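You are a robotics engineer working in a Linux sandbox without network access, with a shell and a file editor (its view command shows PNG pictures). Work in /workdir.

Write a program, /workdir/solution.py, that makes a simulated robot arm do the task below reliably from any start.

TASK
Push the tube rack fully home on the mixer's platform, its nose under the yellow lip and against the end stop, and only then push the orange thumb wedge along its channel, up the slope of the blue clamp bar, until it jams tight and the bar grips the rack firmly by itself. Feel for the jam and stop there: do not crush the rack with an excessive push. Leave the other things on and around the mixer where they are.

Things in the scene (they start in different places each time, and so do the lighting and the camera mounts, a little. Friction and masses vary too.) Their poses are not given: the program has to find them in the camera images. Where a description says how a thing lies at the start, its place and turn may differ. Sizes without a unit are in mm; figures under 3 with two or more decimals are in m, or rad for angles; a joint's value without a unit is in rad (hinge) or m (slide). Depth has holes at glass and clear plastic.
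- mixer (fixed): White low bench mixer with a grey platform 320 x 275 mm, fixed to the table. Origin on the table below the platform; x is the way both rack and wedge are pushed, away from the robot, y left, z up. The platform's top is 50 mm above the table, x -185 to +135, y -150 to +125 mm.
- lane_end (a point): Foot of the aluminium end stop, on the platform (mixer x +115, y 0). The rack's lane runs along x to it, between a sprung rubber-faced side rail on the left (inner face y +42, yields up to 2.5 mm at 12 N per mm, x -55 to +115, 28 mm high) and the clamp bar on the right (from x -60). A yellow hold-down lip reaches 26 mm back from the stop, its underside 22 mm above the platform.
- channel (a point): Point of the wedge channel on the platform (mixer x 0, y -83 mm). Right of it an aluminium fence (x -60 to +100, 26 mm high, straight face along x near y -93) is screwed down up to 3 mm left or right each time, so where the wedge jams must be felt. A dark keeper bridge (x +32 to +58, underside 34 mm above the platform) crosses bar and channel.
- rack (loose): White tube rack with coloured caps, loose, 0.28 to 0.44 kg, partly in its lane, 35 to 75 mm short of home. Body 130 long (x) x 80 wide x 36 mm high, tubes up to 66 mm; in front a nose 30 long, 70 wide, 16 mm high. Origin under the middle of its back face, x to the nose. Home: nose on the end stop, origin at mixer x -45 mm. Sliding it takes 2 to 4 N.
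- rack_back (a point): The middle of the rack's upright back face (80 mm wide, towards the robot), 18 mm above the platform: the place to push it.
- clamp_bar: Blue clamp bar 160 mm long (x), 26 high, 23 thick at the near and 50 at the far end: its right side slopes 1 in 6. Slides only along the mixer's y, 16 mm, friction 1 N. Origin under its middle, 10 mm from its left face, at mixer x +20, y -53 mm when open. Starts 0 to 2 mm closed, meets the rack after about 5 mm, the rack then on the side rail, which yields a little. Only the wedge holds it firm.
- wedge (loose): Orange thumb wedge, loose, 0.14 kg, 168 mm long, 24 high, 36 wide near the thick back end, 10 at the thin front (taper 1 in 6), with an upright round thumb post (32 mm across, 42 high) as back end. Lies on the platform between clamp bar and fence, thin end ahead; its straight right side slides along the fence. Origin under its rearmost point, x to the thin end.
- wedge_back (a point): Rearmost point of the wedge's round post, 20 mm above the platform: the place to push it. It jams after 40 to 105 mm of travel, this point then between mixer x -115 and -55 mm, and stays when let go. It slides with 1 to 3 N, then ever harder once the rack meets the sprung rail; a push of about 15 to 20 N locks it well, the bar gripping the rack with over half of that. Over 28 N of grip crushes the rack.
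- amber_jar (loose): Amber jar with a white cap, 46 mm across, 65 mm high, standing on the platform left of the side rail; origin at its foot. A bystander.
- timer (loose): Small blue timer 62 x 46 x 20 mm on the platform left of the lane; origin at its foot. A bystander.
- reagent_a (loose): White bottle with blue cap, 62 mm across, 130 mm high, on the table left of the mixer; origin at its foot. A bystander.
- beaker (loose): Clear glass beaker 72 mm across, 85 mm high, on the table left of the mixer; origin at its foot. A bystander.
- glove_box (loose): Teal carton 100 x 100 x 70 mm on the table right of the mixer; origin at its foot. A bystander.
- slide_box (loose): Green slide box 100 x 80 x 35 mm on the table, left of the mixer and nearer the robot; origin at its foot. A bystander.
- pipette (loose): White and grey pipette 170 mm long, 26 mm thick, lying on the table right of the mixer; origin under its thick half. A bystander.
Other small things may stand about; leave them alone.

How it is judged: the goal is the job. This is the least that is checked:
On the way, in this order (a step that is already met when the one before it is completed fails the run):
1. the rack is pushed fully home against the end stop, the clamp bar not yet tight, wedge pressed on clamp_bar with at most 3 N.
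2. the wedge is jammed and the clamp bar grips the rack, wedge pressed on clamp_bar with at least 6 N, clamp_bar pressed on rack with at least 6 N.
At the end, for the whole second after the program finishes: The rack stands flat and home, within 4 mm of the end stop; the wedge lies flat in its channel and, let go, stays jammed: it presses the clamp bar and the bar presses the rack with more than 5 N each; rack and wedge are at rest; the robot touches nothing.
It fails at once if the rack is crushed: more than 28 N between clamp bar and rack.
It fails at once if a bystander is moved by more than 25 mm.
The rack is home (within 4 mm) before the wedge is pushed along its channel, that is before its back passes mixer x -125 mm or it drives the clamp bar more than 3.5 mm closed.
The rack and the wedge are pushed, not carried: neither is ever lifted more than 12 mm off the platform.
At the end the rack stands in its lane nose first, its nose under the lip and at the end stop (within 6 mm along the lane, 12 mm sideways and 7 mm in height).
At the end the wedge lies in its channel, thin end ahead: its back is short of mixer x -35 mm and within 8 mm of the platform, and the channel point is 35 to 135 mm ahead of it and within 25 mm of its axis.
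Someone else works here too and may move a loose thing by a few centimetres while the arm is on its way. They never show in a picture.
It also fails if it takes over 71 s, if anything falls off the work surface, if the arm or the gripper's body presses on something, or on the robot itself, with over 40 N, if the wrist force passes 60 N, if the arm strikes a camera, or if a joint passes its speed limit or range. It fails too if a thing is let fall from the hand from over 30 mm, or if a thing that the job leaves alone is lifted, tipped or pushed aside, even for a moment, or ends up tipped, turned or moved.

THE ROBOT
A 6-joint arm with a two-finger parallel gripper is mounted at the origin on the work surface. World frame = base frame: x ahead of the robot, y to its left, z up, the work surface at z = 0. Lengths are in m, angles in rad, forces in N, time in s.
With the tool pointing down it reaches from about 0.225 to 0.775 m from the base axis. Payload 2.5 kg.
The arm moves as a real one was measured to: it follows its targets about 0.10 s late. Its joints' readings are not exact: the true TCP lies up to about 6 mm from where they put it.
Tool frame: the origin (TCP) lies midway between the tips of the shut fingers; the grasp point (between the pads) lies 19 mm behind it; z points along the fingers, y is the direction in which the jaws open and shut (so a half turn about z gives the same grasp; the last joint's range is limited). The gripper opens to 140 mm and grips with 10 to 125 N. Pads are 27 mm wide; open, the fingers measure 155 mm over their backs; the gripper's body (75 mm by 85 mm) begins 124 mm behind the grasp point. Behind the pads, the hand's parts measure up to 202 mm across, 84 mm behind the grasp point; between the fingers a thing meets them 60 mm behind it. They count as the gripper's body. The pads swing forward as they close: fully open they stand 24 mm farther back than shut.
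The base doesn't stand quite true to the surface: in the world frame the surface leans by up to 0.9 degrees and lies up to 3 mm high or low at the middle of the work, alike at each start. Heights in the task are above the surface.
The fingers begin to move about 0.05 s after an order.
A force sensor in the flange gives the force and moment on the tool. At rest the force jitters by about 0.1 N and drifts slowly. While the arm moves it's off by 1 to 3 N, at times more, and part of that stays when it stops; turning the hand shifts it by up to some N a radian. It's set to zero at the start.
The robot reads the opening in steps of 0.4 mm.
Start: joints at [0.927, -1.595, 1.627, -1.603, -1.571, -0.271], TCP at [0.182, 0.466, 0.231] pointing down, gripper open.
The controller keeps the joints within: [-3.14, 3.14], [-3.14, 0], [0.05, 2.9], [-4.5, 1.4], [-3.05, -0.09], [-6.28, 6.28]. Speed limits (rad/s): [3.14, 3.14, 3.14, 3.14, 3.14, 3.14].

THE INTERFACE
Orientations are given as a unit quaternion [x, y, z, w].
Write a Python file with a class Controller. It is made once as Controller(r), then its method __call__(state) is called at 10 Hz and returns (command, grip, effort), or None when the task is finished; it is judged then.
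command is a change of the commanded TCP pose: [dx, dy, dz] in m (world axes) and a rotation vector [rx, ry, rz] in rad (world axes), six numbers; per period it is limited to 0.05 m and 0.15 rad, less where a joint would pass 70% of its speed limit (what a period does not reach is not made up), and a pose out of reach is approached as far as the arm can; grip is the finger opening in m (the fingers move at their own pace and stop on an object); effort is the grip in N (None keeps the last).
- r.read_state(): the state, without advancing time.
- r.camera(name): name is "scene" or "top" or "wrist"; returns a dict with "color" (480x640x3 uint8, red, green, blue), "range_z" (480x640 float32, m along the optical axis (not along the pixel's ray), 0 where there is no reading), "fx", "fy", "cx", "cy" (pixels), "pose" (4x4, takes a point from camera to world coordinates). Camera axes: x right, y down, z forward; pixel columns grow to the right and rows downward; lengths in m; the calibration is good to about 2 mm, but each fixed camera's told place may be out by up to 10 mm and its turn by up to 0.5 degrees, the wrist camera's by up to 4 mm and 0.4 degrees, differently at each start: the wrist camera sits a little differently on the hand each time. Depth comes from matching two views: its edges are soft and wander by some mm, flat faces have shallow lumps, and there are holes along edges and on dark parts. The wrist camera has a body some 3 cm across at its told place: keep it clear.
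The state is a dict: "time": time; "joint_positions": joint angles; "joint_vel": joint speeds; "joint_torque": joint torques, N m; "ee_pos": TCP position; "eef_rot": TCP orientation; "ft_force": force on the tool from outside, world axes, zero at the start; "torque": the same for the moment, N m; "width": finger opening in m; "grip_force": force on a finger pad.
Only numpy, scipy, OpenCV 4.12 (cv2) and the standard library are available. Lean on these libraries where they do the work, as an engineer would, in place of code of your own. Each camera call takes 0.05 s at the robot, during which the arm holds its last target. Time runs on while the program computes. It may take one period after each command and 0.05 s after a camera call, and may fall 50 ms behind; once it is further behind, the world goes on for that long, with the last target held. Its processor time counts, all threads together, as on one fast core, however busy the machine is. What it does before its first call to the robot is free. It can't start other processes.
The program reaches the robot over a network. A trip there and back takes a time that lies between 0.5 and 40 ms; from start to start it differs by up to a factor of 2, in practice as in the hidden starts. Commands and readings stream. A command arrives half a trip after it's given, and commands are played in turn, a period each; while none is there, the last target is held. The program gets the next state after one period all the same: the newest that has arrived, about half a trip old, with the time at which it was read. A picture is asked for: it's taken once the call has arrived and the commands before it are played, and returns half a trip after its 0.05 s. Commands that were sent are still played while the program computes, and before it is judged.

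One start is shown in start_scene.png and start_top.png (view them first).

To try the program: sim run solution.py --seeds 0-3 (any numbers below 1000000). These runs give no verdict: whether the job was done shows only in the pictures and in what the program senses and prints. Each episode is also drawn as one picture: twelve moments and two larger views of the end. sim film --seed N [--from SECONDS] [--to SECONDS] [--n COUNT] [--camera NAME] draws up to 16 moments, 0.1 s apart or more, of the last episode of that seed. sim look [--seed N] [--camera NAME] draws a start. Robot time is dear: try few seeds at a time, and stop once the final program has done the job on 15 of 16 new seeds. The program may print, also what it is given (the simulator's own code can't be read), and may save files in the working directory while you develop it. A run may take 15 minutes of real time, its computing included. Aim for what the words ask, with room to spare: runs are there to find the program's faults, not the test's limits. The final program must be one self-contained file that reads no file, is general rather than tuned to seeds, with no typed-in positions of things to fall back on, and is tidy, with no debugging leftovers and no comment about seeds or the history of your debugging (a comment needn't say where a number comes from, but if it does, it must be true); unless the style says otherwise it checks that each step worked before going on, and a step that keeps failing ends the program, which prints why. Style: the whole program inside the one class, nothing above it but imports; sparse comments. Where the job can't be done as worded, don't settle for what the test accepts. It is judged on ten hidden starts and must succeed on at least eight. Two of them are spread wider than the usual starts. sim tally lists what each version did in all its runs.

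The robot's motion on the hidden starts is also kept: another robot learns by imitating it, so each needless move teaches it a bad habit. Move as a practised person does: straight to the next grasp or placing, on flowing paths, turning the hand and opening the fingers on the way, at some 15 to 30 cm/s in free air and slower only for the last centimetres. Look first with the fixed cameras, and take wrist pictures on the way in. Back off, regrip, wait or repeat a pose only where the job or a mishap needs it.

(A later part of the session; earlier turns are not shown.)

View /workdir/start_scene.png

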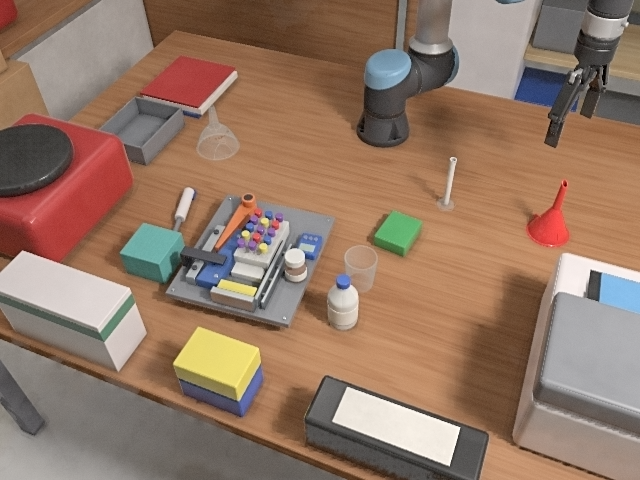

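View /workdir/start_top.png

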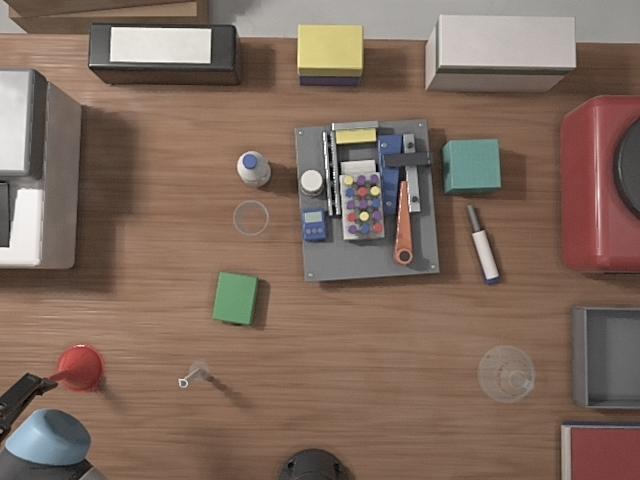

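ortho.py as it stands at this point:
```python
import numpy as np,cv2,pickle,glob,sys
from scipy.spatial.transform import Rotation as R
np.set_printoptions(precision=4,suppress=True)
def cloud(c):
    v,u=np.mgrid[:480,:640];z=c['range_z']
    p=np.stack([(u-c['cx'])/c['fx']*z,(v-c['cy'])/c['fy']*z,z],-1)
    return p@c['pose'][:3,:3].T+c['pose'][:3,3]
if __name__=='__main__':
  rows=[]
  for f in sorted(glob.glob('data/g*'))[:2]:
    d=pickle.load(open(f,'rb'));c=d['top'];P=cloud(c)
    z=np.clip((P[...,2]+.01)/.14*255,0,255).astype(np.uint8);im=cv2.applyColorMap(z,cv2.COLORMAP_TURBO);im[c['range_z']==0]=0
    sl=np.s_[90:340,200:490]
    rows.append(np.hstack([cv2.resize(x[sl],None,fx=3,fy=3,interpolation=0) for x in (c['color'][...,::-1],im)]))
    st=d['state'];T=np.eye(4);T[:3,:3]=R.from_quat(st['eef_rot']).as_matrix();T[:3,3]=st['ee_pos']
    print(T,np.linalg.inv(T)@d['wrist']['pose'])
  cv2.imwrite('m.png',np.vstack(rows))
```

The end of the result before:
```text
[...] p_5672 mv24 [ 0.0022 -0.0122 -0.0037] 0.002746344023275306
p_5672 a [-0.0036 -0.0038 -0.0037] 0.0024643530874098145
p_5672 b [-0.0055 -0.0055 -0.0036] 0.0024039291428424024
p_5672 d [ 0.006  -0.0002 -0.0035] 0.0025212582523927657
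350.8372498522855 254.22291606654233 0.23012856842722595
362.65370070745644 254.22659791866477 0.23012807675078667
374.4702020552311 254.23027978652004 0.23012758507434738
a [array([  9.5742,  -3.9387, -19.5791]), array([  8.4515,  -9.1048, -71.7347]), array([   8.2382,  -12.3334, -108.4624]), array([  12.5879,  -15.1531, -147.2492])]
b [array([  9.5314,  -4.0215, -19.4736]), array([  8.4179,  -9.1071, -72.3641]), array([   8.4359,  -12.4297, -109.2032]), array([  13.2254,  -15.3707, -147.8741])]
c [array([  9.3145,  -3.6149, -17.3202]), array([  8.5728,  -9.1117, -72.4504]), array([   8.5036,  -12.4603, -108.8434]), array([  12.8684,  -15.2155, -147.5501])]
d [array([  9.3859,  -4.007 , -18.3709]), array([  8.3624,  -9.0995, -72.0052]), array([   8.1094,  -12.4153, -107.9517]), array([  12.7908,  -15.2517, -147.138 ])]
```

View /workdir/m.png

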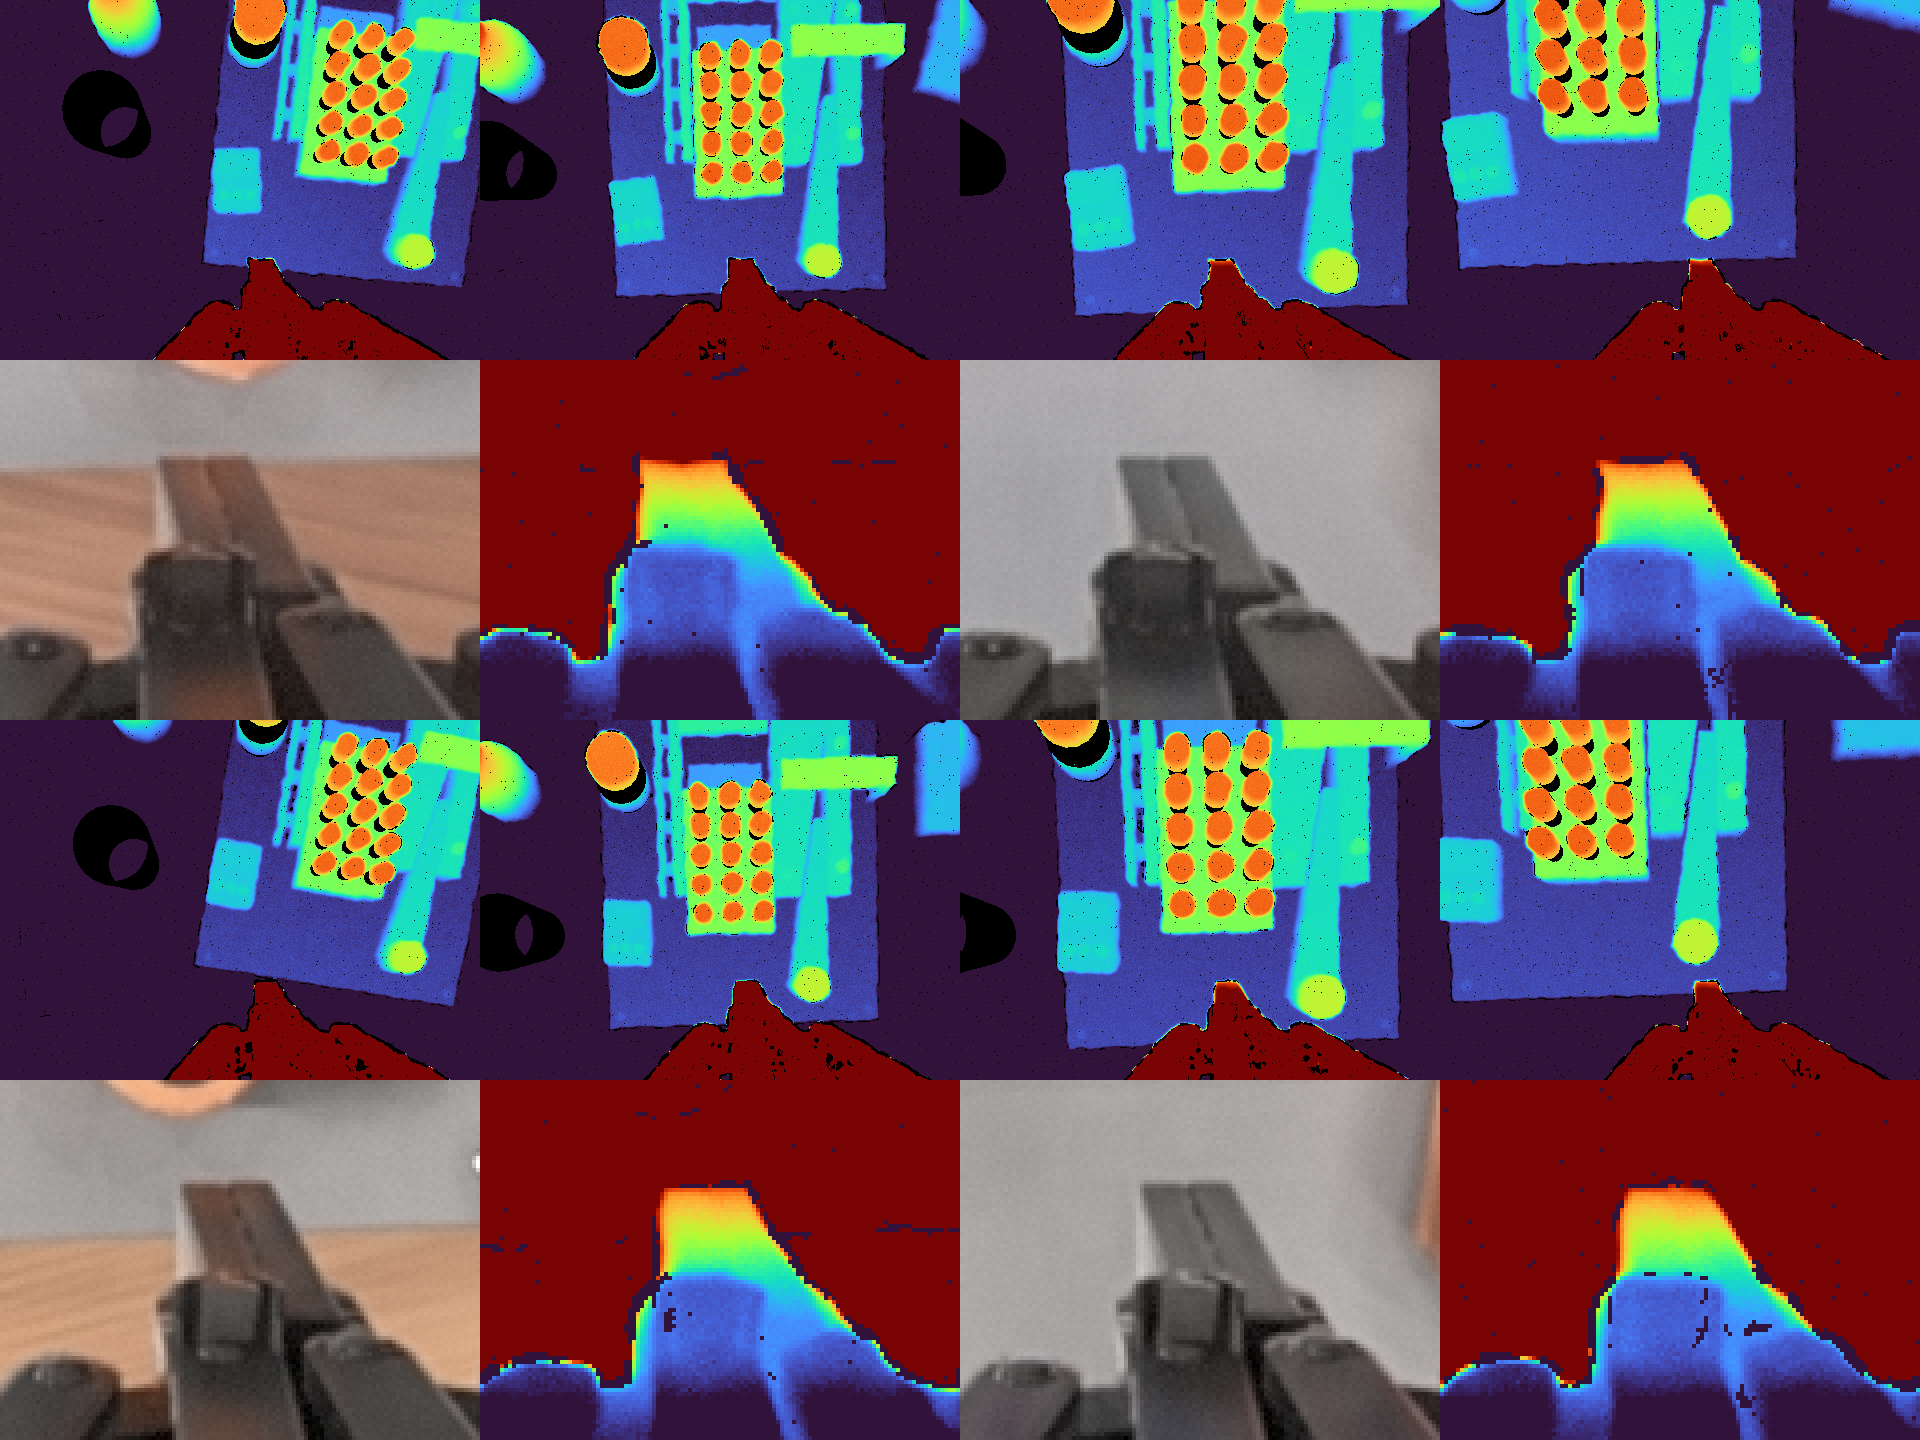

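```bash
cd /workdir; cat > solution.py <<'E'
import cv2
import numpy as np
from scipy.interpolate import BSpline
from scipy.spatial.transform import Rotation


class Controller:
    """Pushes the rack home, then jams the wedge, with the front edge of the shut fingertips.

    Positions are in the mixer's frame, z counted from the platform's top, unless named world.
    """

    DT = 0.1
    PLATFORM_TOP = 0.05
    PLATFORM_MID = np.array([-0.025, -0.0125])
    PLATFORM_HALF = np.array([0.16, 0.1375])
    RACK_HOME = -0.045
    POST_RADIUS = 0.016
    LEAN = np.radians(8)

    def __init__(self, r):
        cv2.setNumThreads(1)
        self.r = r
        self.tip = np.array([0.0135, 0.0, 0.0])

    # Seeing

    @staticmethod
    def cloud(picture):
        z = np.where(picture["range_z"] > 0, picture["range_z"], np.nan).astype(np.float32)
        u = ((np.arange(z.shape[1]) - picture["cx"]) / picture["fx"]).astype(np.float32)
        v = ((np.arange(z.shape[0]) - picture["cy"]) / picture["fy"]).astype(np.float32)
        return cv2.merge([u * z, v[:, None] * z, z])

    @staticmethod
    def moved(points, transform):
        return cv2.transform(points, transform[:3])

    @staticmethod
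    def pose(rotation, position):
        transform = np.eye(4)
        transform[:3, :3], transform[:3, 3] = rotation.as_matrix(), position
        return transform

    def level(self, points, reach):
        """Frame on the commonest height within reach of z = 0, tilted to fit that surface."""
        counts, edges = np.histogram(points[:, 2], np.arange(-reach, reach, 0.004))
        plane = np.array([0.0, 0.0, edges[counts.argmax()] + 0.002])
        design = np.c_[points[:, :2], np.ones(len(points))]
        for band in (0.008, 0.004, 0.003, 0.002):
            near = abs(points[:, 2] - design @ plane) < band
            if near.sum() < 200:
                return None
            plane = np.linalg.lstsq(design[near], points[near, 2], rcond=None)[0]
        return self.pose(Rotation.from_rotvec([plane[1], -plane[0], 0]), [0, 0, plane[2]])

    def match_platform(self, picture, height, frame, cell, reach, yaws):
        """Shift and turn frame so that the platform's outline lies on the step down to the table."""
        label = (abs(height) < 0.015).astype(np.float32) - (height < -0.025)
        half, slack = round(0.22 / cell), round(reach / cell)
        corner = self.PLATFORM_MID - (half + slack) * cell
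        grid = np.array([[cell, 0, corner[0]], [0, cell, corner[1]], [0, 0, 0], [0, 0, 1]])
        lens = np.array([[picture["fx"], 0, picture["cx"]], [0, picture["fy"], picture["cy"]], [0, 0, 1]])
        to_pixels = lens @ (np.linalg.inv(picture["pose"]) @ frame)[:3] @ grid
        plan = cv2.warpPerspective(label, to_pixels, (2 * (half + slack) + 1,) * 2,
                                   flags=cv2.INTER_LINEAR | cv2.WARP_INVERSE_MAP)
        y, x = np.mgrid[-half:half + 1, -half:half + 1].astype(np.float32) * cell
        best = None
        for yaw in yaws:
            c, s = np.cos(yaw), np.sin(yaw)
            inside = np.minimum(self.PLATFORM_HALF[0] - abs(c * x + s * y), self.PLATFORM_HALF[1] - abs(c * y - s * x))
            outline = (np.clip(inside / (2 * cell), -1, 1) * (abs(inside) < 0.02)).astype(np.float32)
            scores = cv2.matchTemplate(plan, outline, cv2.TM_CCORR) / abs(outline).sum()
            if best is None or scores.max() > best[0]:
                best = scores.max(), yaw, scores
        score, yaw, scores = best
        weights = np.maximum(scores - (score - 0.02), 0)
        moments = cv2.moments(weights)
        shift = (np.array([moments["m10"], moments["m01"]]) / moments["m00"] - slack) * cell
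        turn = Rotation.from_euler("z", yaw)
        middle = np.r_[self.PLATFORM_MID, 0]
        return frame @ self.pose(turn, middle + np.r_[shift, 0] - turn.apply(middle)), score
E
cat > t1.py <<'E'
from ortho import *
import time
from solution import Controller
C=Controller(None);rows=[]
for f in ('p_6262','p_5672'):
  d=pickle.load(open(f'data/{f}.pkl','rb'));c=d['top'];t=time.time()
  cl=C.cloud(c);F=C.pose(R.identity(),[.55,0,0]);P=C.moved(cl,np.linalg.inv(F)@c['pose'])[::4,::4].reshape(-1,3)
  F=F@C.level(P[(abs(P[:,0])<.3)&(abs(P[:,1])<.45)],.04)@C.pose(R.identity(),[0,0,.05])
  h=C.moved(cl,np.linalg.inv(F)@c['pose'])[...,2]
  F,s=C.match_platform(c,h,F,.005,.3,np.radians(np.arange(-44,45,2)));print('top',F[:3,3],R.from_matrix(F[:3,:3]).as_euler('xyz',True),s,time.time()-t)
  F0=C.pose(R.from_euler('z',np.arctan2(F[1,0],F[0,0])),[*F[:2,3],.05]);row=[]
  for k in ('mv20','mv24','a','b','c','d'):
    t=time.time();c=d[k];cl=C.cloud(c);F=F0
    P=C.moved(cl,np.linalg.inv(F)@c['pose'])[::4,::4].reshape(-1,3)
    F=F@C.level(P[(abs(P[:,:2]-C.PLATFORM_MID)<C.PLATFORM_HALF).all(1)],.02)
    h=C.moved(cl,np.linalg.inv(F)@c['pose'])[...,2]
    F,s=C.match_platform(c,h,F,.002,.03,np.radians(np.arange(-2.5,2.6,.5)));print(k,F[:3,3]*1e3,R.from_matrix(F[:3,:3]).as_euler('xyz',True),s,time.time()-t)
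    if k in('a','b'):
      z=.026;K=np.array([[c["fx"], 0, c["cx"]], [0, c["fy"], c["cy"]], [0, 0, 1]])
      H=K@(np.linalg.inv(c['pose'])@F)[:3]@np.array([[0,-1/3000,.06],[-1/3000,0,.06],[0,0,z],[0,0,1]])
      im=cv2.warpPerspective(c['color'][...,::-1].copy(),H,(660,780),flags=cv2.INTER_CUBIC|cv2.WARP_INVERSE_MAP)
      for y in (42,0,-43,-75,-93,-113,-150): im[::6,(60-y)*3]=(0,255,0)
      for x in (0,-55,-60,-100,-160): im[(60-x)*3,::6]=(0,255,0)
      rows.append(im)
cv2.imwrite('m.png',np.hstack(rows[:1]+rows[2:]))
E
python3 t1.py
```

View /workdir/m.png

```text
top [0.6243 0.0502 0.0432] [ 0.671   0.5091 14.003 ] 0.87655306 0.09952211380004883
mv20 [623.3523  46.0872  42.9336] [ 0.4684  1.0475 15.5073] 0.4591886 0.0759592056274414
mv24 [623.4706  43.238   43.6328] [ 0.5241  0.9462 15.5073] 0.57751536 0.07190465927124023
a [622.7488  43.6283  44.3631] [ 0.6125  0.9021 16.0078] 0.54740983 0.06252646446228027
b [622.877   43.088   44.5251] [ 0.5943  0.8759 15.5075] 0.47416598 0.06432008743286133
c [621.9759  43.6098  44.9746] [ 0.6296  0.8335 16.0076] 0.47508967 0.061681509017944336
d [621.1767  43.8407  45.1832] [ 0.654   0.8009 15.5076] 0.526616 0.05677533149719238
top [ 0.5676 -0.1366  0.0608] [  0.0845   0.3462 -13.9997] 0.8735376 0.062386274337768555
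mv20 [ 554.1515 -130.1931   43.2734] [ -0.0604   0.9722 -12.0003] 0.43620613 0.0673685073852539
mv24 [ 553.0486 -132.0929   43.5285] [  0.0553   0.9331 -11.9993] 0.5953692 0.06191229820251465
a [ 551.8564 -131.1627   43.8014] [  0.0707   0.9322 -11.9992] 0.54276663 0.06545567512512207
b [ 553.423  -131.3852   43.9003] [  0.0819   0.9114 -11.9991] 0.46491185 0.06366157531738281
c [ 553.936  -130.8361   44.0959] [  0.15     0.8903 -11.4986] 0.4695116 0.06484079360961914
d [ 552.0742 -130.1127   44.1966] [  0.1715   0.8609 -11.9985] 0.53495073 0.059221506118774414
```

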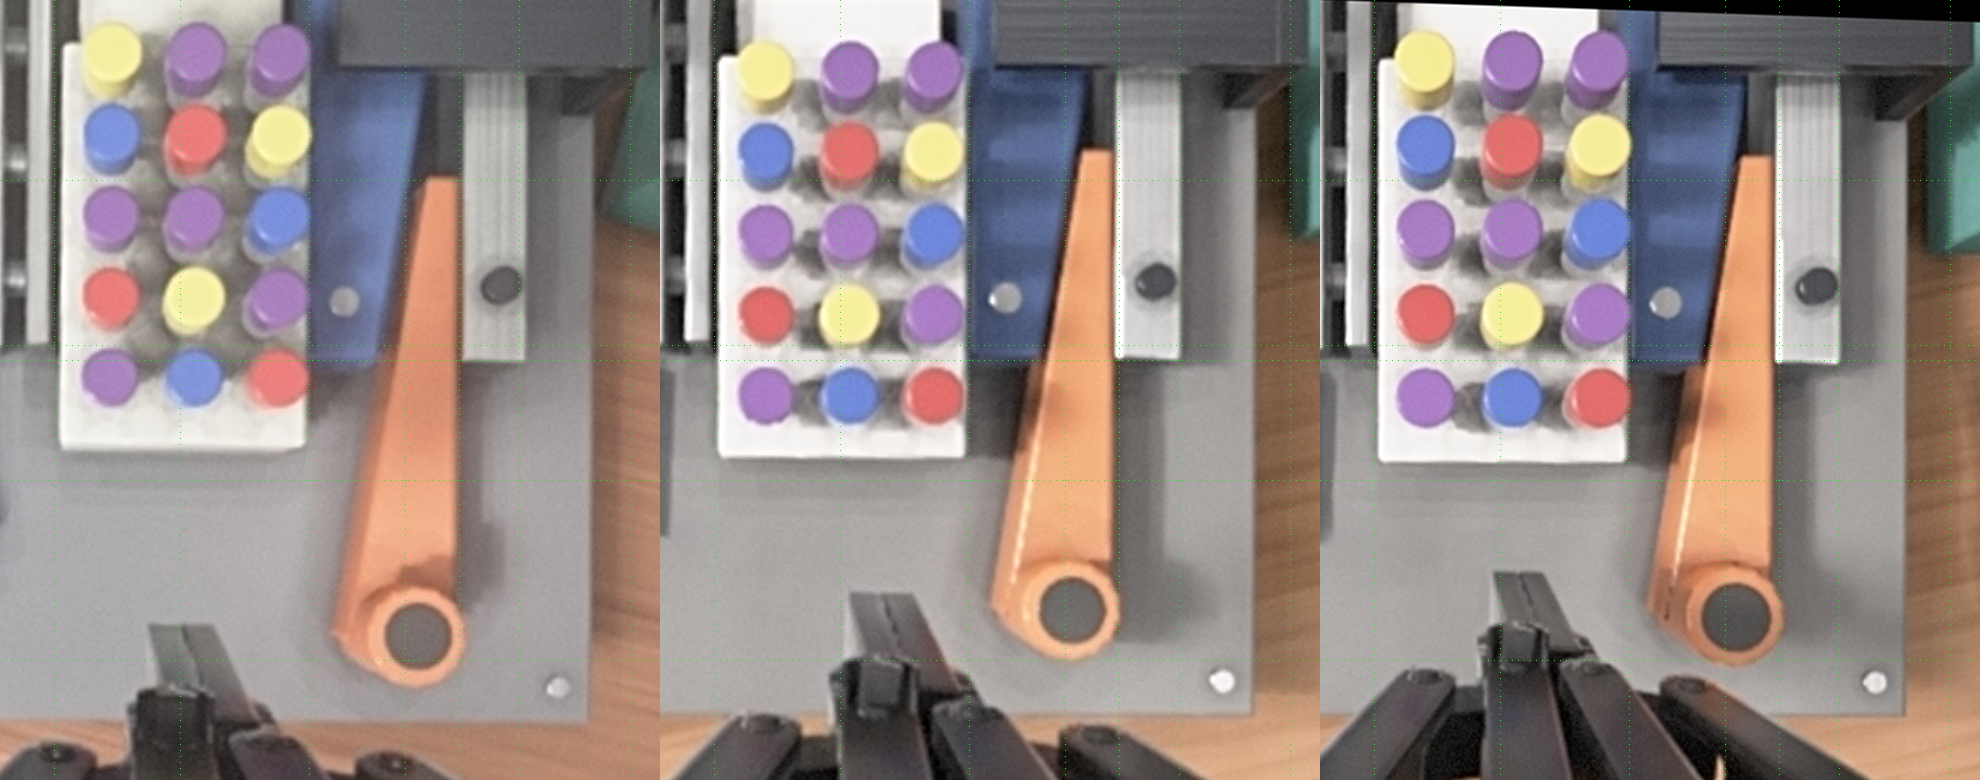

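```bash
cd /workdir; cat > solution.py <<'E'
import cv2
import numpy as np
from scipy.interpolate import BPoly
from scipy.spatial.transform import Rotation


class Controller:
    """Pushes the rack home, then jams the wedge, with the front edge of the shut fingertips.

    Positions are in the mixer's frame, z counted from the platform's top, unless named world.
    """

    DT = 0.1
    PLATFORM_TOP = 0.05
    PLATFORM_MID = np.array([-0.025, -0.0125])
    PLATFORM_HALF = np.array([0.16, 0.1375])
    RACK_HOME = -0.045
    RACK_PUSH_HEIGHT = 0.018
    WEDGE_PUSH_HEIGHT = 0.020
    POST_RADIUS = 0.016
    JAM_RANGE = (-0.115, -0.055)
    STANDOFF = 0.012
    SEAT_FORCE = 9.0
    JAM_FORCE = 16.5
    TRIES = 3
    # Fingers down and leaning 8 degrees, so that only their tips touch; camera ahead.
    HAND = Rotation.from_euler("xy", [180, -8], degrees=True)

    def __init__(self, r):
        cv2.setNumThreads(1)
        self.r = r
        self.state = None
        self.frame = None
        self.edge = np.array([0.011, 0.0, 0.0])
        self.rack = None
        self.wedge = None
        self.speed = 0.0
        self.forces = []
        self.job = self.work()

    def __call__(self, state):
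        if self.state is None:
            self.position = np.array(state["ee_pos"], float)
            self.rotation = Rotation.from_quat(state["eef_rot"])
        self.state = state
        self.forces = self.forces[-2:] + [np.array(state["ft_force"], float)]
        command = next(self.job, None)
        return None if command is None else (command, 0.0, 60.0)

    # The job

    def work(self):
        try:
            self.survey()
            for _ in range(self.TRIES):
                yield from self.seat_rack()
                if (yield from self.jam_wedge()):
                    print("Done: the rack is home and the wedge is jammed.")
                    return
            raise RuntimeError("the rack does not stay home")
        except RuntimeError as error:
            print(f"Stopped: {error}.")
            if self.frame is not None and self.edge_target()[2] < 0.06:
                yield from self.withdraw()

    def seat_rack(self):
        for _ in range(self.TRIES):
            if not (yield from self.reach(lambda: self.rack)):
                continue
            stopped = yield from self.push(self.rack_speed, self.SEAT_FORCE, self.RACK_HOME + 0.007, lane=0.0)
            self.rack = np.r_[self.edge_now()[:2], self.RACK_PUSH_HEIGHT]
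            if stopped and abs(self.rack[0] - self.RACK_HOME) < 0.005:
                self.seated_at = self.rack[0]
                return
            print(f"The rack stopped {1000 * (self.RACK_HOME - self.rack[0]):.0f} mm short of home.")
        raise RuntimeError("the rack could not be pushed home")

    def jam_wedge(self):
        """Returns False, with the wedge untouched, if the rack is seen to have left its seat."""
        for _ in range(self.TRIES):
            if not (yield from self.reach(lambda: self.wedge)):
                continue
            if self.rack[0] < self.seated_at - 0.0035:
                print("The rack is no longer home.")
                return False
            stopped = yield from self.push(self.wedge_speed, self.JAM_FORCE, self.JAM_RANGE[1] + 0.012)
            jammed_at = self.edge_now()[0]
            if not stopped:
                raise RuntimeError("the wedge ran through its channel without jamming")
            if jammed_at < self.JAM_RANGE[0] - 0.008:
                print("The wedge snagged short of where it can jam.")
                continue
            yield from self.withdraw()
            self.inspect(self.r.camera("wrist"))
            if self.rack[0] < self.seated_at - 0.0035:
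                raise RuntimeError("the rack is clamped short of home")
            if self.wedge[0] > jammed_at - 0.004:
                return True
            print("The wedge slid back when let go.")
        raise RuntimeError("the wedge could not be jammed")

    def rack_speed(self, x, force):
        return np.clip(3.0 * (self.RACK_HOME - 0.002 - x), 0.005, 0.07)

    def wedge_speed(self, x, force):
        free = np.clip(3.0 * (self.JAM_RANGE[0] - 0.008 - x), 0.022, 0.06)
        return free if force < 4.0 else np.clip(0.0012 * (self.JAM_FORCE - force), 0.003, free)

    # Moving

    def to_world(self, points):
        return np.asarray(points) @ self.frame[:3, :3].T + self.frame[:3, 3]

    def to_mixer(self, world):
        return (world - self.frame[:3, 3]) @ self.frame[:3, :3]

    def hand_rotation(self):
        return Rotation.from_matrix(self.frame[:3, :3]) * self.HAND

    def tcp_for(self, edges):
        return self.to_world(edges) - self.hand_rotation().apply(self.edge)

    def edge_target(self):
        return self.to_mixer(self.position + self.rotation.apply(self.edge))

    def edge_now(self):
        return self.to_mixer(self.state["ee_pos"] + Rotation.from_quat(self.state["eef_rot"]).apply(self.edge))

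    def step(self, position, rotation):
        command = np.r_[position - self.position, (rotation * self.rotation.inv()).as_rotvec()]
        self.position, self.rotation = position, rotation
        return command

    def reach(self, place):
        """Swing in from above to just behind place(), which is looked for anew on the way."""
        start, here = self.position, self.edge_target()
        from_afar = here[2] > 0.12

        def route():
            goal = place() - [self.STANDOFF, 0, 0]
            if from_afar:
                via = [goal + [-0.03, 0, here[2]], goal + [-0.03, 0, 0.12]]
            else:
                via = [here + [-0.05, 0, 0.01], here + [-0.03, 0, 0.13], goal + [-0.04, 0, 0.13]]
            return np.vstack([start, self.tcp_for(via + [goal + [-0.03, 0, 0.0], goal])])

        return (yield from self.glide(route, [0.20, 0.085] if from_afar else [0.075], 0.04))

    def withdraw(self):
        start, here = self.position, self.edge_target()
        route = np.vstack([start, self.tcp_for([here + [-0.025, 0, 0], here + [-0.03, 0, 0.07]])])
        yield from self.glide(lambda: route, [], 0.02)
        yield np.zeros(6)

    def glide(self, route, looks, end_speed):
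        """Follow the Bezier curve with world control points route(); looks are distances before its end.

        Returns False if the hand bumped into something.
        """
        points, first_rotation = route(), self.rotation
        samples = np.linspace(0, 1, 200)
        progress, picture = 0.0, None
        while progress < 1:
            if picture is not None:
                self.inspect(picture)
                picture = None
            correction = route() - points
            pending = np.linalg.norm(correction[-1])
            points = points + correction * min(0.6, 0.012 / max(pending, 1e-9))
            curve = BPoly(points[:, None], [0, 1])
            run = np.r_[0, np.linalg.norm(np.diff(curve(samples), axis=0), axis=1).cumsum()]
            done = np.interp(progress, samples, run)
            left = run[-1] - done
            allowed = min(0.28, np.hypot(end_speed, np.sqrt(0.45 * max(left - 0.01, 0))))
            allowed /= 1 + (4 * pending / max(left, 0.01)) ** 2
            self.speed = min(allowed, self.speed + 0.06)
            progress = np.interp(done + self.speed * self.DT, run, samples)
            share = min((done + self.speed * self.DT) / (0.75 * run[-1]), 1)
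            turn = (self.hand_rotation() * first_rotation.inv()).as_rotvec()
            rotation = Rotation.from_rotvec(turn * share ** 2 * (3 - 2 * share)) * first_rotation
            if looks and left < looks[0] + 0.5 * self.speed * self.DT:
                picture, looks = self.r.camera("wrist"), looks[1:]
            if progress > 0.5 and np.linalg.norm(self.forces[-1] - self.forces[0]) > 10:
                print("The hand touched something on its way.")
                self.speed = 0.0
                yield self.step(self.state["ee_pos"] + np.array([0, 0, 0.005]), self.rotation)
                return False
            yield self.step(curve(progress), rotation)
        return True

    def push(self, speed_law, stop_force, limit, lane=None):
        """Push along x, giving way to side forces. True if stop_force was felt before x = limit."""
        rest = np.mean(self.forces, axis=0)
        at = self.edge_target()
        home, yielded = at[1:].copy(), np.zeros(2)
        while at[0] < limit:
            force = (self.forces[-1] - rest) @ self.frame[:3, :3]
            if -force[0] > stop_force:
                self.speed = 0.0
                return True
            self.speed = min(speed_law(at[0], -force[0]), self.speed + 0.03)
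            advance = self.speed * self.DT
            side = force[1:] - np.clip(force[1:], -0.7, 0.7)
            yielded = np.clip(yielded + np.clip(0.00004 * side, -0.0005, 0.0005), -0.005, 0.005)
            if lane is not None:
                home[0] += np.clip(lane - home[0], -0.1 * advance, 0.1 * advance)
            at = np.r_[at[0] + advance, home + yielded]
            yield self.step(self.tcp_for(at), self.rotation)
        self.speed = 0.0
        return False

    # Seeing

    def survey(self):
        """Find the mixer, the rack and the wedge roughly with the top camera."""
        picture = self.r.camera("top")
        cloud = self.cloud(picture)
        frame = self.pose(Rotation.identity(), [0.55, 0, 0])
        points = self.seen_from(frame, picture, cloud)[::4, ::4].reshape(-1, 3)
        table = self.level(points[(abs(points[:, :2]) < [0.3, 0.45]).all(axis=1)], 0.04)
        frame = frame @ table @ self.pose(Rotation.identity(), [0, 0, self.PLATFORM_TOP])
        frame, score = self.match_platform(picture, cloud, frame, 0.005, 0.3, np.arange(-45, 46, 3))
        if score < 0.55:
            raise RuntimeError("the mixer was not found")
        self.find_parts(picture, self.seen_from(frame, picture, cloud))
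        self.frame = frame
        self.yaw_doubts = [np.arange(-5, 5.1, 1.0), np.arange(-1.5, 1.6, 0.5)]

    def inspect(self, picture):
        """Update the rack and the wedge from a wrist picture; the first two also refine the mixer."""
        cloud = self.cloud(picture)
        hand = self.seen_from(self.pose(Rotation.from_quat(self.state["eef_rot"]), self.state["ee_pos"]), picture, cloud)
E
cat > t2.py <<'E'
from ortho import *
for f in ('p_6262','p_5672'):
  d=pickle.load(open(f'data/{f}.pkl','rb'))
  for k in ('mv20','mv24','a','d'):
    c=d[k];st=c['st'];T=np.eye(4);T[:3,:3]=R.from_quat(st['eef_rot']).as_matrix();T[:3,3]=st['ee_pos']
    print(k,(np.linalg.inv(T)@c['pose'])[:3,3]*1e3,[x for x in c if x!='st'])
E
python3 t2.py
```

```text
mv20 [  66.8822  -36.2724 -225.0605] ['color', 'range_z', 'fx', 'fy', 'cx', 'cy', 'pose']
mv24 [  65.688   -33.0139 -224.8854] ['color', 'range_z', 'fx', 'fy', 'cx', 'cy', 'pose']
a [  67.4064  -23.4985 -223.8329] ['color', 'range_z', 'fx', 'fy', 'cx', 'cy', 'pose']
d [  67.4063  -23.4969 -223.8215] ['color', 'range_z', 'fx', 'fy', 'cx', 'cy', 'pose']
mv20 [  64.2625  -38.0458 -225.457 ] ['color', 'range_z', 'fx', 'fy', 'cx', 'cy', 'pose']
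mv24 [  62.2513  -35.075  -225.4956] ['color', 'range_z', 'fx', 'fy', 'cx', 'cy', 'pose']
a [  67.4069  -23.4928 -223.8195] ['color', 'range_z', 'fx', 'fy', 'cx', 'cy', 'pose']
d [  67.4135  -23.4937 -223.8335] ['color', 'range_z', 'fx', 'fy', 'cx', 'cy', 'pose']
```

```bash
cd /workdir; python3 - <<'E'
s=open('solution.py').read()
s=s[:s.index('    # Seeing')]+'''    # Seeing

    def survey(self):
        """Find the mixer, the rack and the wedge roughly with the top camera."""
        flange = self.pose(self.rotation, self.position)
        self.wrist_mount = np.linalg.inv(flange) @ self.r.camera("wrist")["pose"]
        picture = self.r.camera("top")
        cloud = self.cloud(picture)
        frame = self.pose(Rotation.identity(), [0.55, 0, 0])
        points = self.seen_from(frame, picture, cloud)[::4, ::4].reshape(-1, 3)
        table = self.level(points[(abs(points[:, :2]) < [0.3, 0.45]).all(axis=1)], 0.04)
        frame = frame @ table @ self.pose(Rotation.identity(), [0, 0, self.PLATFORM_TOP])
        frame, score = self.match_platform(picture, cloud, frame, 0.005, 0.3, np.arange(-45, 46, 2.5))
        if score < 0.55:
            raise RuntimeError("the mixer was not found")
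        self.find_parts(picture, self.seen_from(frame, picture, cloud))
        # The top camera's told height and tilt are worse than assuming a level platform.
        heading = Rotation.from_euler("z", np.arctan2(frame[1, 0], frame[0, 0]))
        self.frame = self.pose(heading, [*frame[:2, 3], self.PLATFORM_TOP])

    def inspect(self, picture):
        """Update the rack and the wedge from a wrist picture; the first two also refine the mixer."""
        cloud = self.cloud(picture)
        x, y, z = cv2.split(cv2.transform(cloud, self.wrist_mount[:3]))
        hand = (abs(x) < 0.04) & (abs(y) < 0.08) & (z < 0.008)
        cloud[cv2.dilate(hand.astype(np.uint8), np.ones((7, 7), np.uint8)) > 0] = np.nan
        if self.yaw_searches:
            # The camera's mount is uncertain, so measure the pads' front edge with it too.
            pads = hand & (z > -0.035) & (z < -0.015) & (abs(y) < 0.015)
            if pads.sum() < 30:
                raise RuntimeError("the shut fingertips are not in view")
            self.edge = np.array([np.median(x[pads]), np.percentile(y[pads], [5, 95]).mean(), 0])
            points = self.seen_from(self.frame, picture, cloud)[::4, ::4].reshape(-1, 3)
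            over = (abs(points[:, :2] - self.PLATFORM_MID) < self.PLATFORM_HALF).all(axis=1)
            frame = self.frame @ self.level(points[over], 0.022)
            frame, score = self.match_platform(picture, cloud, frame, 0.002, 0.03, self.yaw_searches.pop(0))
            if score < 0.2:
                raise RuntimeError("the wrist camera does not find the platform")
            self.frame = frame
        self.find_parts(picture, self.seen_from(self.frame, picture, cloud))

    def find_parts(self, picture, points):
        """Set the places to push: the middle of the rack's back and the back of the wedge's post."""
        x, y, z = cv2.split(points)
        hsv = cv2.cvtColor(picture["color"], cv2.COLOR_RGB2HSV)
        orange = cv2.inRange(hsv, (4, 70, 50), (22, 255, 255)) > 0
        nearby = (x > -0.24) & (x < 0.1) & (y > -0.17) & (y < 0.07)

        wedge = points[self.largest_patch(nearby & orange & (z > 0.014) & (z < 0.052), "wedge")]
        centre = wedge[wedge[:, 0] < np.percentile(wedge[:, 0], 1) + 2 * self.POST_RADIUS, :2].mean(axis=0)
        raised = points[nearby & (z > 0.033) & (z < 0.052)]
        for _ in range(4):
            post = raised[np.linalg.norm(raised[:, :2] - centre, axis=1) < self.POST_RADIUS + 0.005]
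            if len(post) < 30:
                raise RuntimeError("the wedge's post was not found")
            centre = post[post[:, 2] > np.median(post[:, 2]) - 0.003, :2].mean(axis=0)
        self.wedge = np.array([centre[0] - self.POST_RADIUS, centre[1], self.WEDGE_PUSH_HEIGHT])

        rack = points[self.largest_patch(nearby & ~orange & (abs(y) < 0.055) & (z > 0.031) & (z < 0.075), "rack")]
        strips = [rack[abs(rack[:, 1] - middle) < 0.003, 0] for middle in np.linspace(-0.024, 0.024, 9)]
        back = np.median([strip.min() for strip in strips if len(strip)])
        rear = rack[(rack[:, 0] < back + 0.015) & (rack[:, 2] < 0.042)]
        self.rack = np.array([back, np.percentile(rear[:, 1], [3, 97]).mean(), self.RACK_PUSH_HEIGHT])

    @staticmethod
    def largest_patch(mask, name):
        count, labels, stats, _ = cv2.connectedComponentsWithStats(mask.astype(np.uint8))
        if count < 2 or stats[1:, cv2.CC_STAT_AREA].max() < 200:
            raise RuntimeError(f"the {name} was not found")
        return labels == 1 + stats[1:, cv2.CC_STAT_AREA].argmax()

    def level(self, points, reach):
        """Frame on the commonest height within reach of z = 0, tilted to fit that surface."""
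        counts, edges = np.histogram(points[:, 2], np.arange(-reach, reach, 0.004))
        plane = np.array([0.0, 0.0, edges[counts.argmax()] + 0.002])
        design = np.c_[points[:, :2], np.ones(len(points))]
        for band in (0.008, 0.004, 0.003, 0.002):
            near = abs(points[:, 2] - design @ plane) < band
            if near.sum() < 200:
                raise RuntimeError("no flat surface was found where one should be")
            plane = np.linalg.lstsq(design[near], points[near, 2], rcond=None)[0]
        return self.pose(Rotation.from_rotvec([plane[1], -plane[0], 0]), [0, 0, plane[2]])

    def match_platform(self, picture, cloud, frame, cell, reach, yaws):
        """Shift and turn frame (yaws in degrees) until the platform's outline lies on the step to the table."""
        height = self.seen_from(frame, picture, cloud)[..., 2]
        label = (abs(height) < 0.015).astype(np.float32) - (height < -0.025)
        half, slack = round(0.23 / cell), round(reach / cell)
        corner = self.PLATFORM_MID - (half + slack) * cell
        grid = np.array([[cell, 0, corner[0]], [0, cell, corner[1]], [0, 0, 0], [0, 0, 1]])
        lens = np.array([[picture["fx"], 0, picture["cx"]], [0, picture["fy"], picture["cy"]], [0, 0, 1]])
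        to_pixels = lens @ (np.linalg.inv(picture["pose"]) @ frame)[:3] @ grid
        plan = cv2.warpPerspective(label, to_pixels, (2 * (half + slack) + 1,) * 2,
                                   flags=cv2.INTER_LINEAR | cv2.WARP_INVERSE_MAP)
        y, x = np.mgrid[-half:half + 1, -half:half + 1].astype(np.float32) * cell
        length, width = self.PLATFORM_HALF.tolist()
        matches = []
        for yaw in np.radians(yaws):
            c, s = float(np.cos(yaw)), float(np.sin(yaw))
            inside = np.minimum(length - abs(c * x + s * y), width - abs(c * y - s * x))
            outline = np.clip(inside / (2 * cell), -1, 1) * (abs(inside) < 0.02)
            scores = cv2.matchTemplate(plan, outline, cv2.TM_CCORR) / abs(outline).sum()
            matches.append((scores.max(), yaw, scores))
        score, yaw, scores = max(matches, key=lambda match: match[0])
        peak = cv2.moments(np.maximum(scores - (score - 0.02), 0))
        shift = (np.array([peak["m10"], peak["m01"]]) / peak["m00"] - slack) * cell
        turn, middle = Rotation.from_euler("z", yaw), np.r_[self.PLATFORM_MID, 0]
        return frame @ self.pose(turn, middle + np.r_[shift, 0] - turn.apply(middle)), score

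    @staticmethod
    def cloud(picture):
        z = np.where(picture["range_z"] > 0, picture["range_z"], np.nan).astype(np.float32)
        u = ((np.arange(z.shape[1]) - picture["cx"]) / picture["fx"]).astype(np.float32)
        v = ((np.arange(z.shape[0]) - picture["cy"]) / picture["fy"]).astype(np.float32)
        return cv2.merge([u * z, v[:, None] * z, z])

    @staticmethod
    def seen_from(frame, picture, cloud):
        return cv2.transform(cloud, (np.linalg.inv(frame) @ picture["pose"])[:3])

    @staticmethod
    def pose(rotation, position):
        transform = np.eye(4)
        transform[:3, :3], transform[:3, 3] = rotation.as_matrix(), position
        return transform
'''
s=s.replace('''        self.speed = 0.0
        self.forces = []''','''        self.yaw_searches = [np.arange(-5, 5.1, 1.25), np.arange(-1.5, 1.6, 0.5)]
        self.speed = 0.0
        self.forces = []''')
open('solution.py','w').write(s)
E
cat > t3.py <<'E'
from ortho import *
import time
from solution import Controller
for f in ('p_6262','p_5672'):
  d=pickle.load(open(f'data/{f}.pkl','rb'))
  class Rb:
    def camera(s,n): return d['top'] if n=='top' else d['a']
  C=Controller(Rb());st=d['a']['st'];C.position=st['ee_pos'];C.rotation=R.from_quat(st['eef_rot'])
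  t=time.time();C.survey();print('top',C.rack*1e3,C.wedge*1e3,time.time()-t)
  for k in ('mv20','mv24','a','b','c','d'):
    t=time.time();C.inspect(d[k]);print(k,C.rack*1e3,C.wedge*1e3,C.edge*1e3,C.frame[:3,3]*1e3,round(time.time()-t,3))
E
python3 t3.py
cat > devtail.py <<'E'


import pickle, time, os
Base = Controller
class Controller(Base):
    def __init__(s, r):
        super().__init__(r); s.log=[]; s.pics=[]; s.phase='-'; s.pushes=[]
        np.set_printoptions(precision=1,suppress=True)
    def survey(s):
        super().survey(); s.tag='%d_%d'%(s.frame[0,3]*1e4,s.frame[1,3]*1e4)
        print('tag',s.tag,'yaw %.1f'%np.degrees(np.arctan2(s.frame[1,0],s.frame[0,0])),'rack',s.rack[:2]*1e3,'wedge',s.wedge[:2]*1e3)
    def inspect(s,p):
        s.pics.append(p); t=time.process_time()
        super().inspect(p)
        print('look t%.1f'%s.state['time'],'at',s.edge_now()*1e3,'rack',s.rack[:2]*1e3,'wedge',s.wedge[:2]*1e3,'edge',s.edge[:2]*1e3,'yaw %.1f'%np.degrees(np.arctan2(s.frame[1,0],s.frame[0,0])),'cpu %.3f'%(time.process_time()-t))
    def push(s,*a,**k):
        s.phase='P'; s.rest=np.mean(s.forces,axis=0)
        r=yield from super().push(*a,**k)
        s.phase='-'; print('push t%.1f'%s.state['time'],r,s.edge_now()*1e3,(s.forces[-1]-s.rest)@s.frame[:3,:3]); return r
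    def __call__(s,st):
        c=super().__call__(st)
        if s.frame is not None:
            s.log.append((st['time'],s.phase,s.edge_target()*1e3,s.edge_now()*1e3,(st['ft_force']-getattr(s,'rest',0))@s.frame[:3,:3],st['ee_pos']))
            if c is None: pickle.dump((s.log,s.pics,s.frame),open('data/r_%s.pkl'%s.tag,'wb'))
        return c
E
cat > show.py <<'E'
import pickle,sys,numpy as np
np.set_printoptions(precision=1,suppress=True,floatmode='fixed')
L=pickle.load(open(f'data/r_{sys.argv[1]}.pkl','rb'))[0]
t0=float(sys.argv[2]) if len(sys.argv)>2 else 0
for a,b in zip(L,L[1:]):
  if b[0]>t0: print('%.2f'%b[0],b[1],b[2],b[3],b[4],'v%.0f'%(np.linalg.norm(b[5]-a[5])/(b[0]-a[0])*1e3))
E
```

```text
top [-85.9527   1.0276  18.    ] [-164.5895  -71.8494   20.    ] 0.14505553245544434
mv20 [-87.5112  -1.7493  18.    ] [-164.8205  -74.9697   20.    ] [10.8033 -1.7107  0.    ] [623.568   45.4841  42.9355] 0.11
mv24 [-88.0463   1.8679  18.    ] [-165.0131  -72.1271   20.    ] [10.7802 -1.6872  0.    ] [623.6259  42.8436  43.5902] 0.078
a [-89.4453   0.9275  18.    ] [-165.923   -72.7176   20.    ] [10.7802 -1.6872  0.    ] [623.6259  42.8436  43.5902] 0.051
b [-89.1692   0.2168  18.    ] [-165.7199  -72.6763   20.    ] [10.7802 -1.6872  0.    ] [623.6259  42.8436  43.5902] 0.052
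c [-90.2491   0.2794  18.    ] [-165.9985  -74.0153   20.    ] [10.7802 -1.6872  0.    ] [623.6259  42.8436  43.5902] 0.055
d [-90.5951   1.1815  18.    ] [-167.0993  -72.4168   20.    ] [10.7802 -1.6872  0.    ] [623.6259  42.8436  43.5902] 0.05
top [-89.9355   5.4377  18.    ] [-158.5783  -68.4837   20.    ] 0.07853126525878906
mv20 [-92.1091   0.3539  18.    ] [-156.8037  -72.4769   20.    ] [9.5602 1.1803 0.    ] [ 554.1277 -130.8744   43.2743] 0.091
mv24 [-93.1447   1.8504  18.    ] [-157.3469  -70.3466   20.    ] [9.2768 1.2905 0.    ] [ 553.098  -132.5234   43.5378] 0.107
a [-93.1052   0.6217  18.    ] [-157.6606  -70.82     20.    ] [9.2768 1.2905 0.    ] [ 553.098  -132.5234   43.5378] 0.036
b [-93.7848   0.9859  18.    ] [-157.8946  -71.3715   20.    ] [9.2768 1.2905 0.    ] [ 553.098  -132.5234   43.5378] 0.065
c [-94.011   -0.3021  18.    ] [-154.0913  -76.6977   20.    ] [9.2768 1.2905 0.    ] [ 553.098  -132.5234   43.5378] 0.06
d [-94.6719   1.2017  18.    ] [-158.8363  -71.0528   20.    ] [9.2768 1.2905 0.    ] [ 553.098  -132.5234   43.5378] 0.055
```

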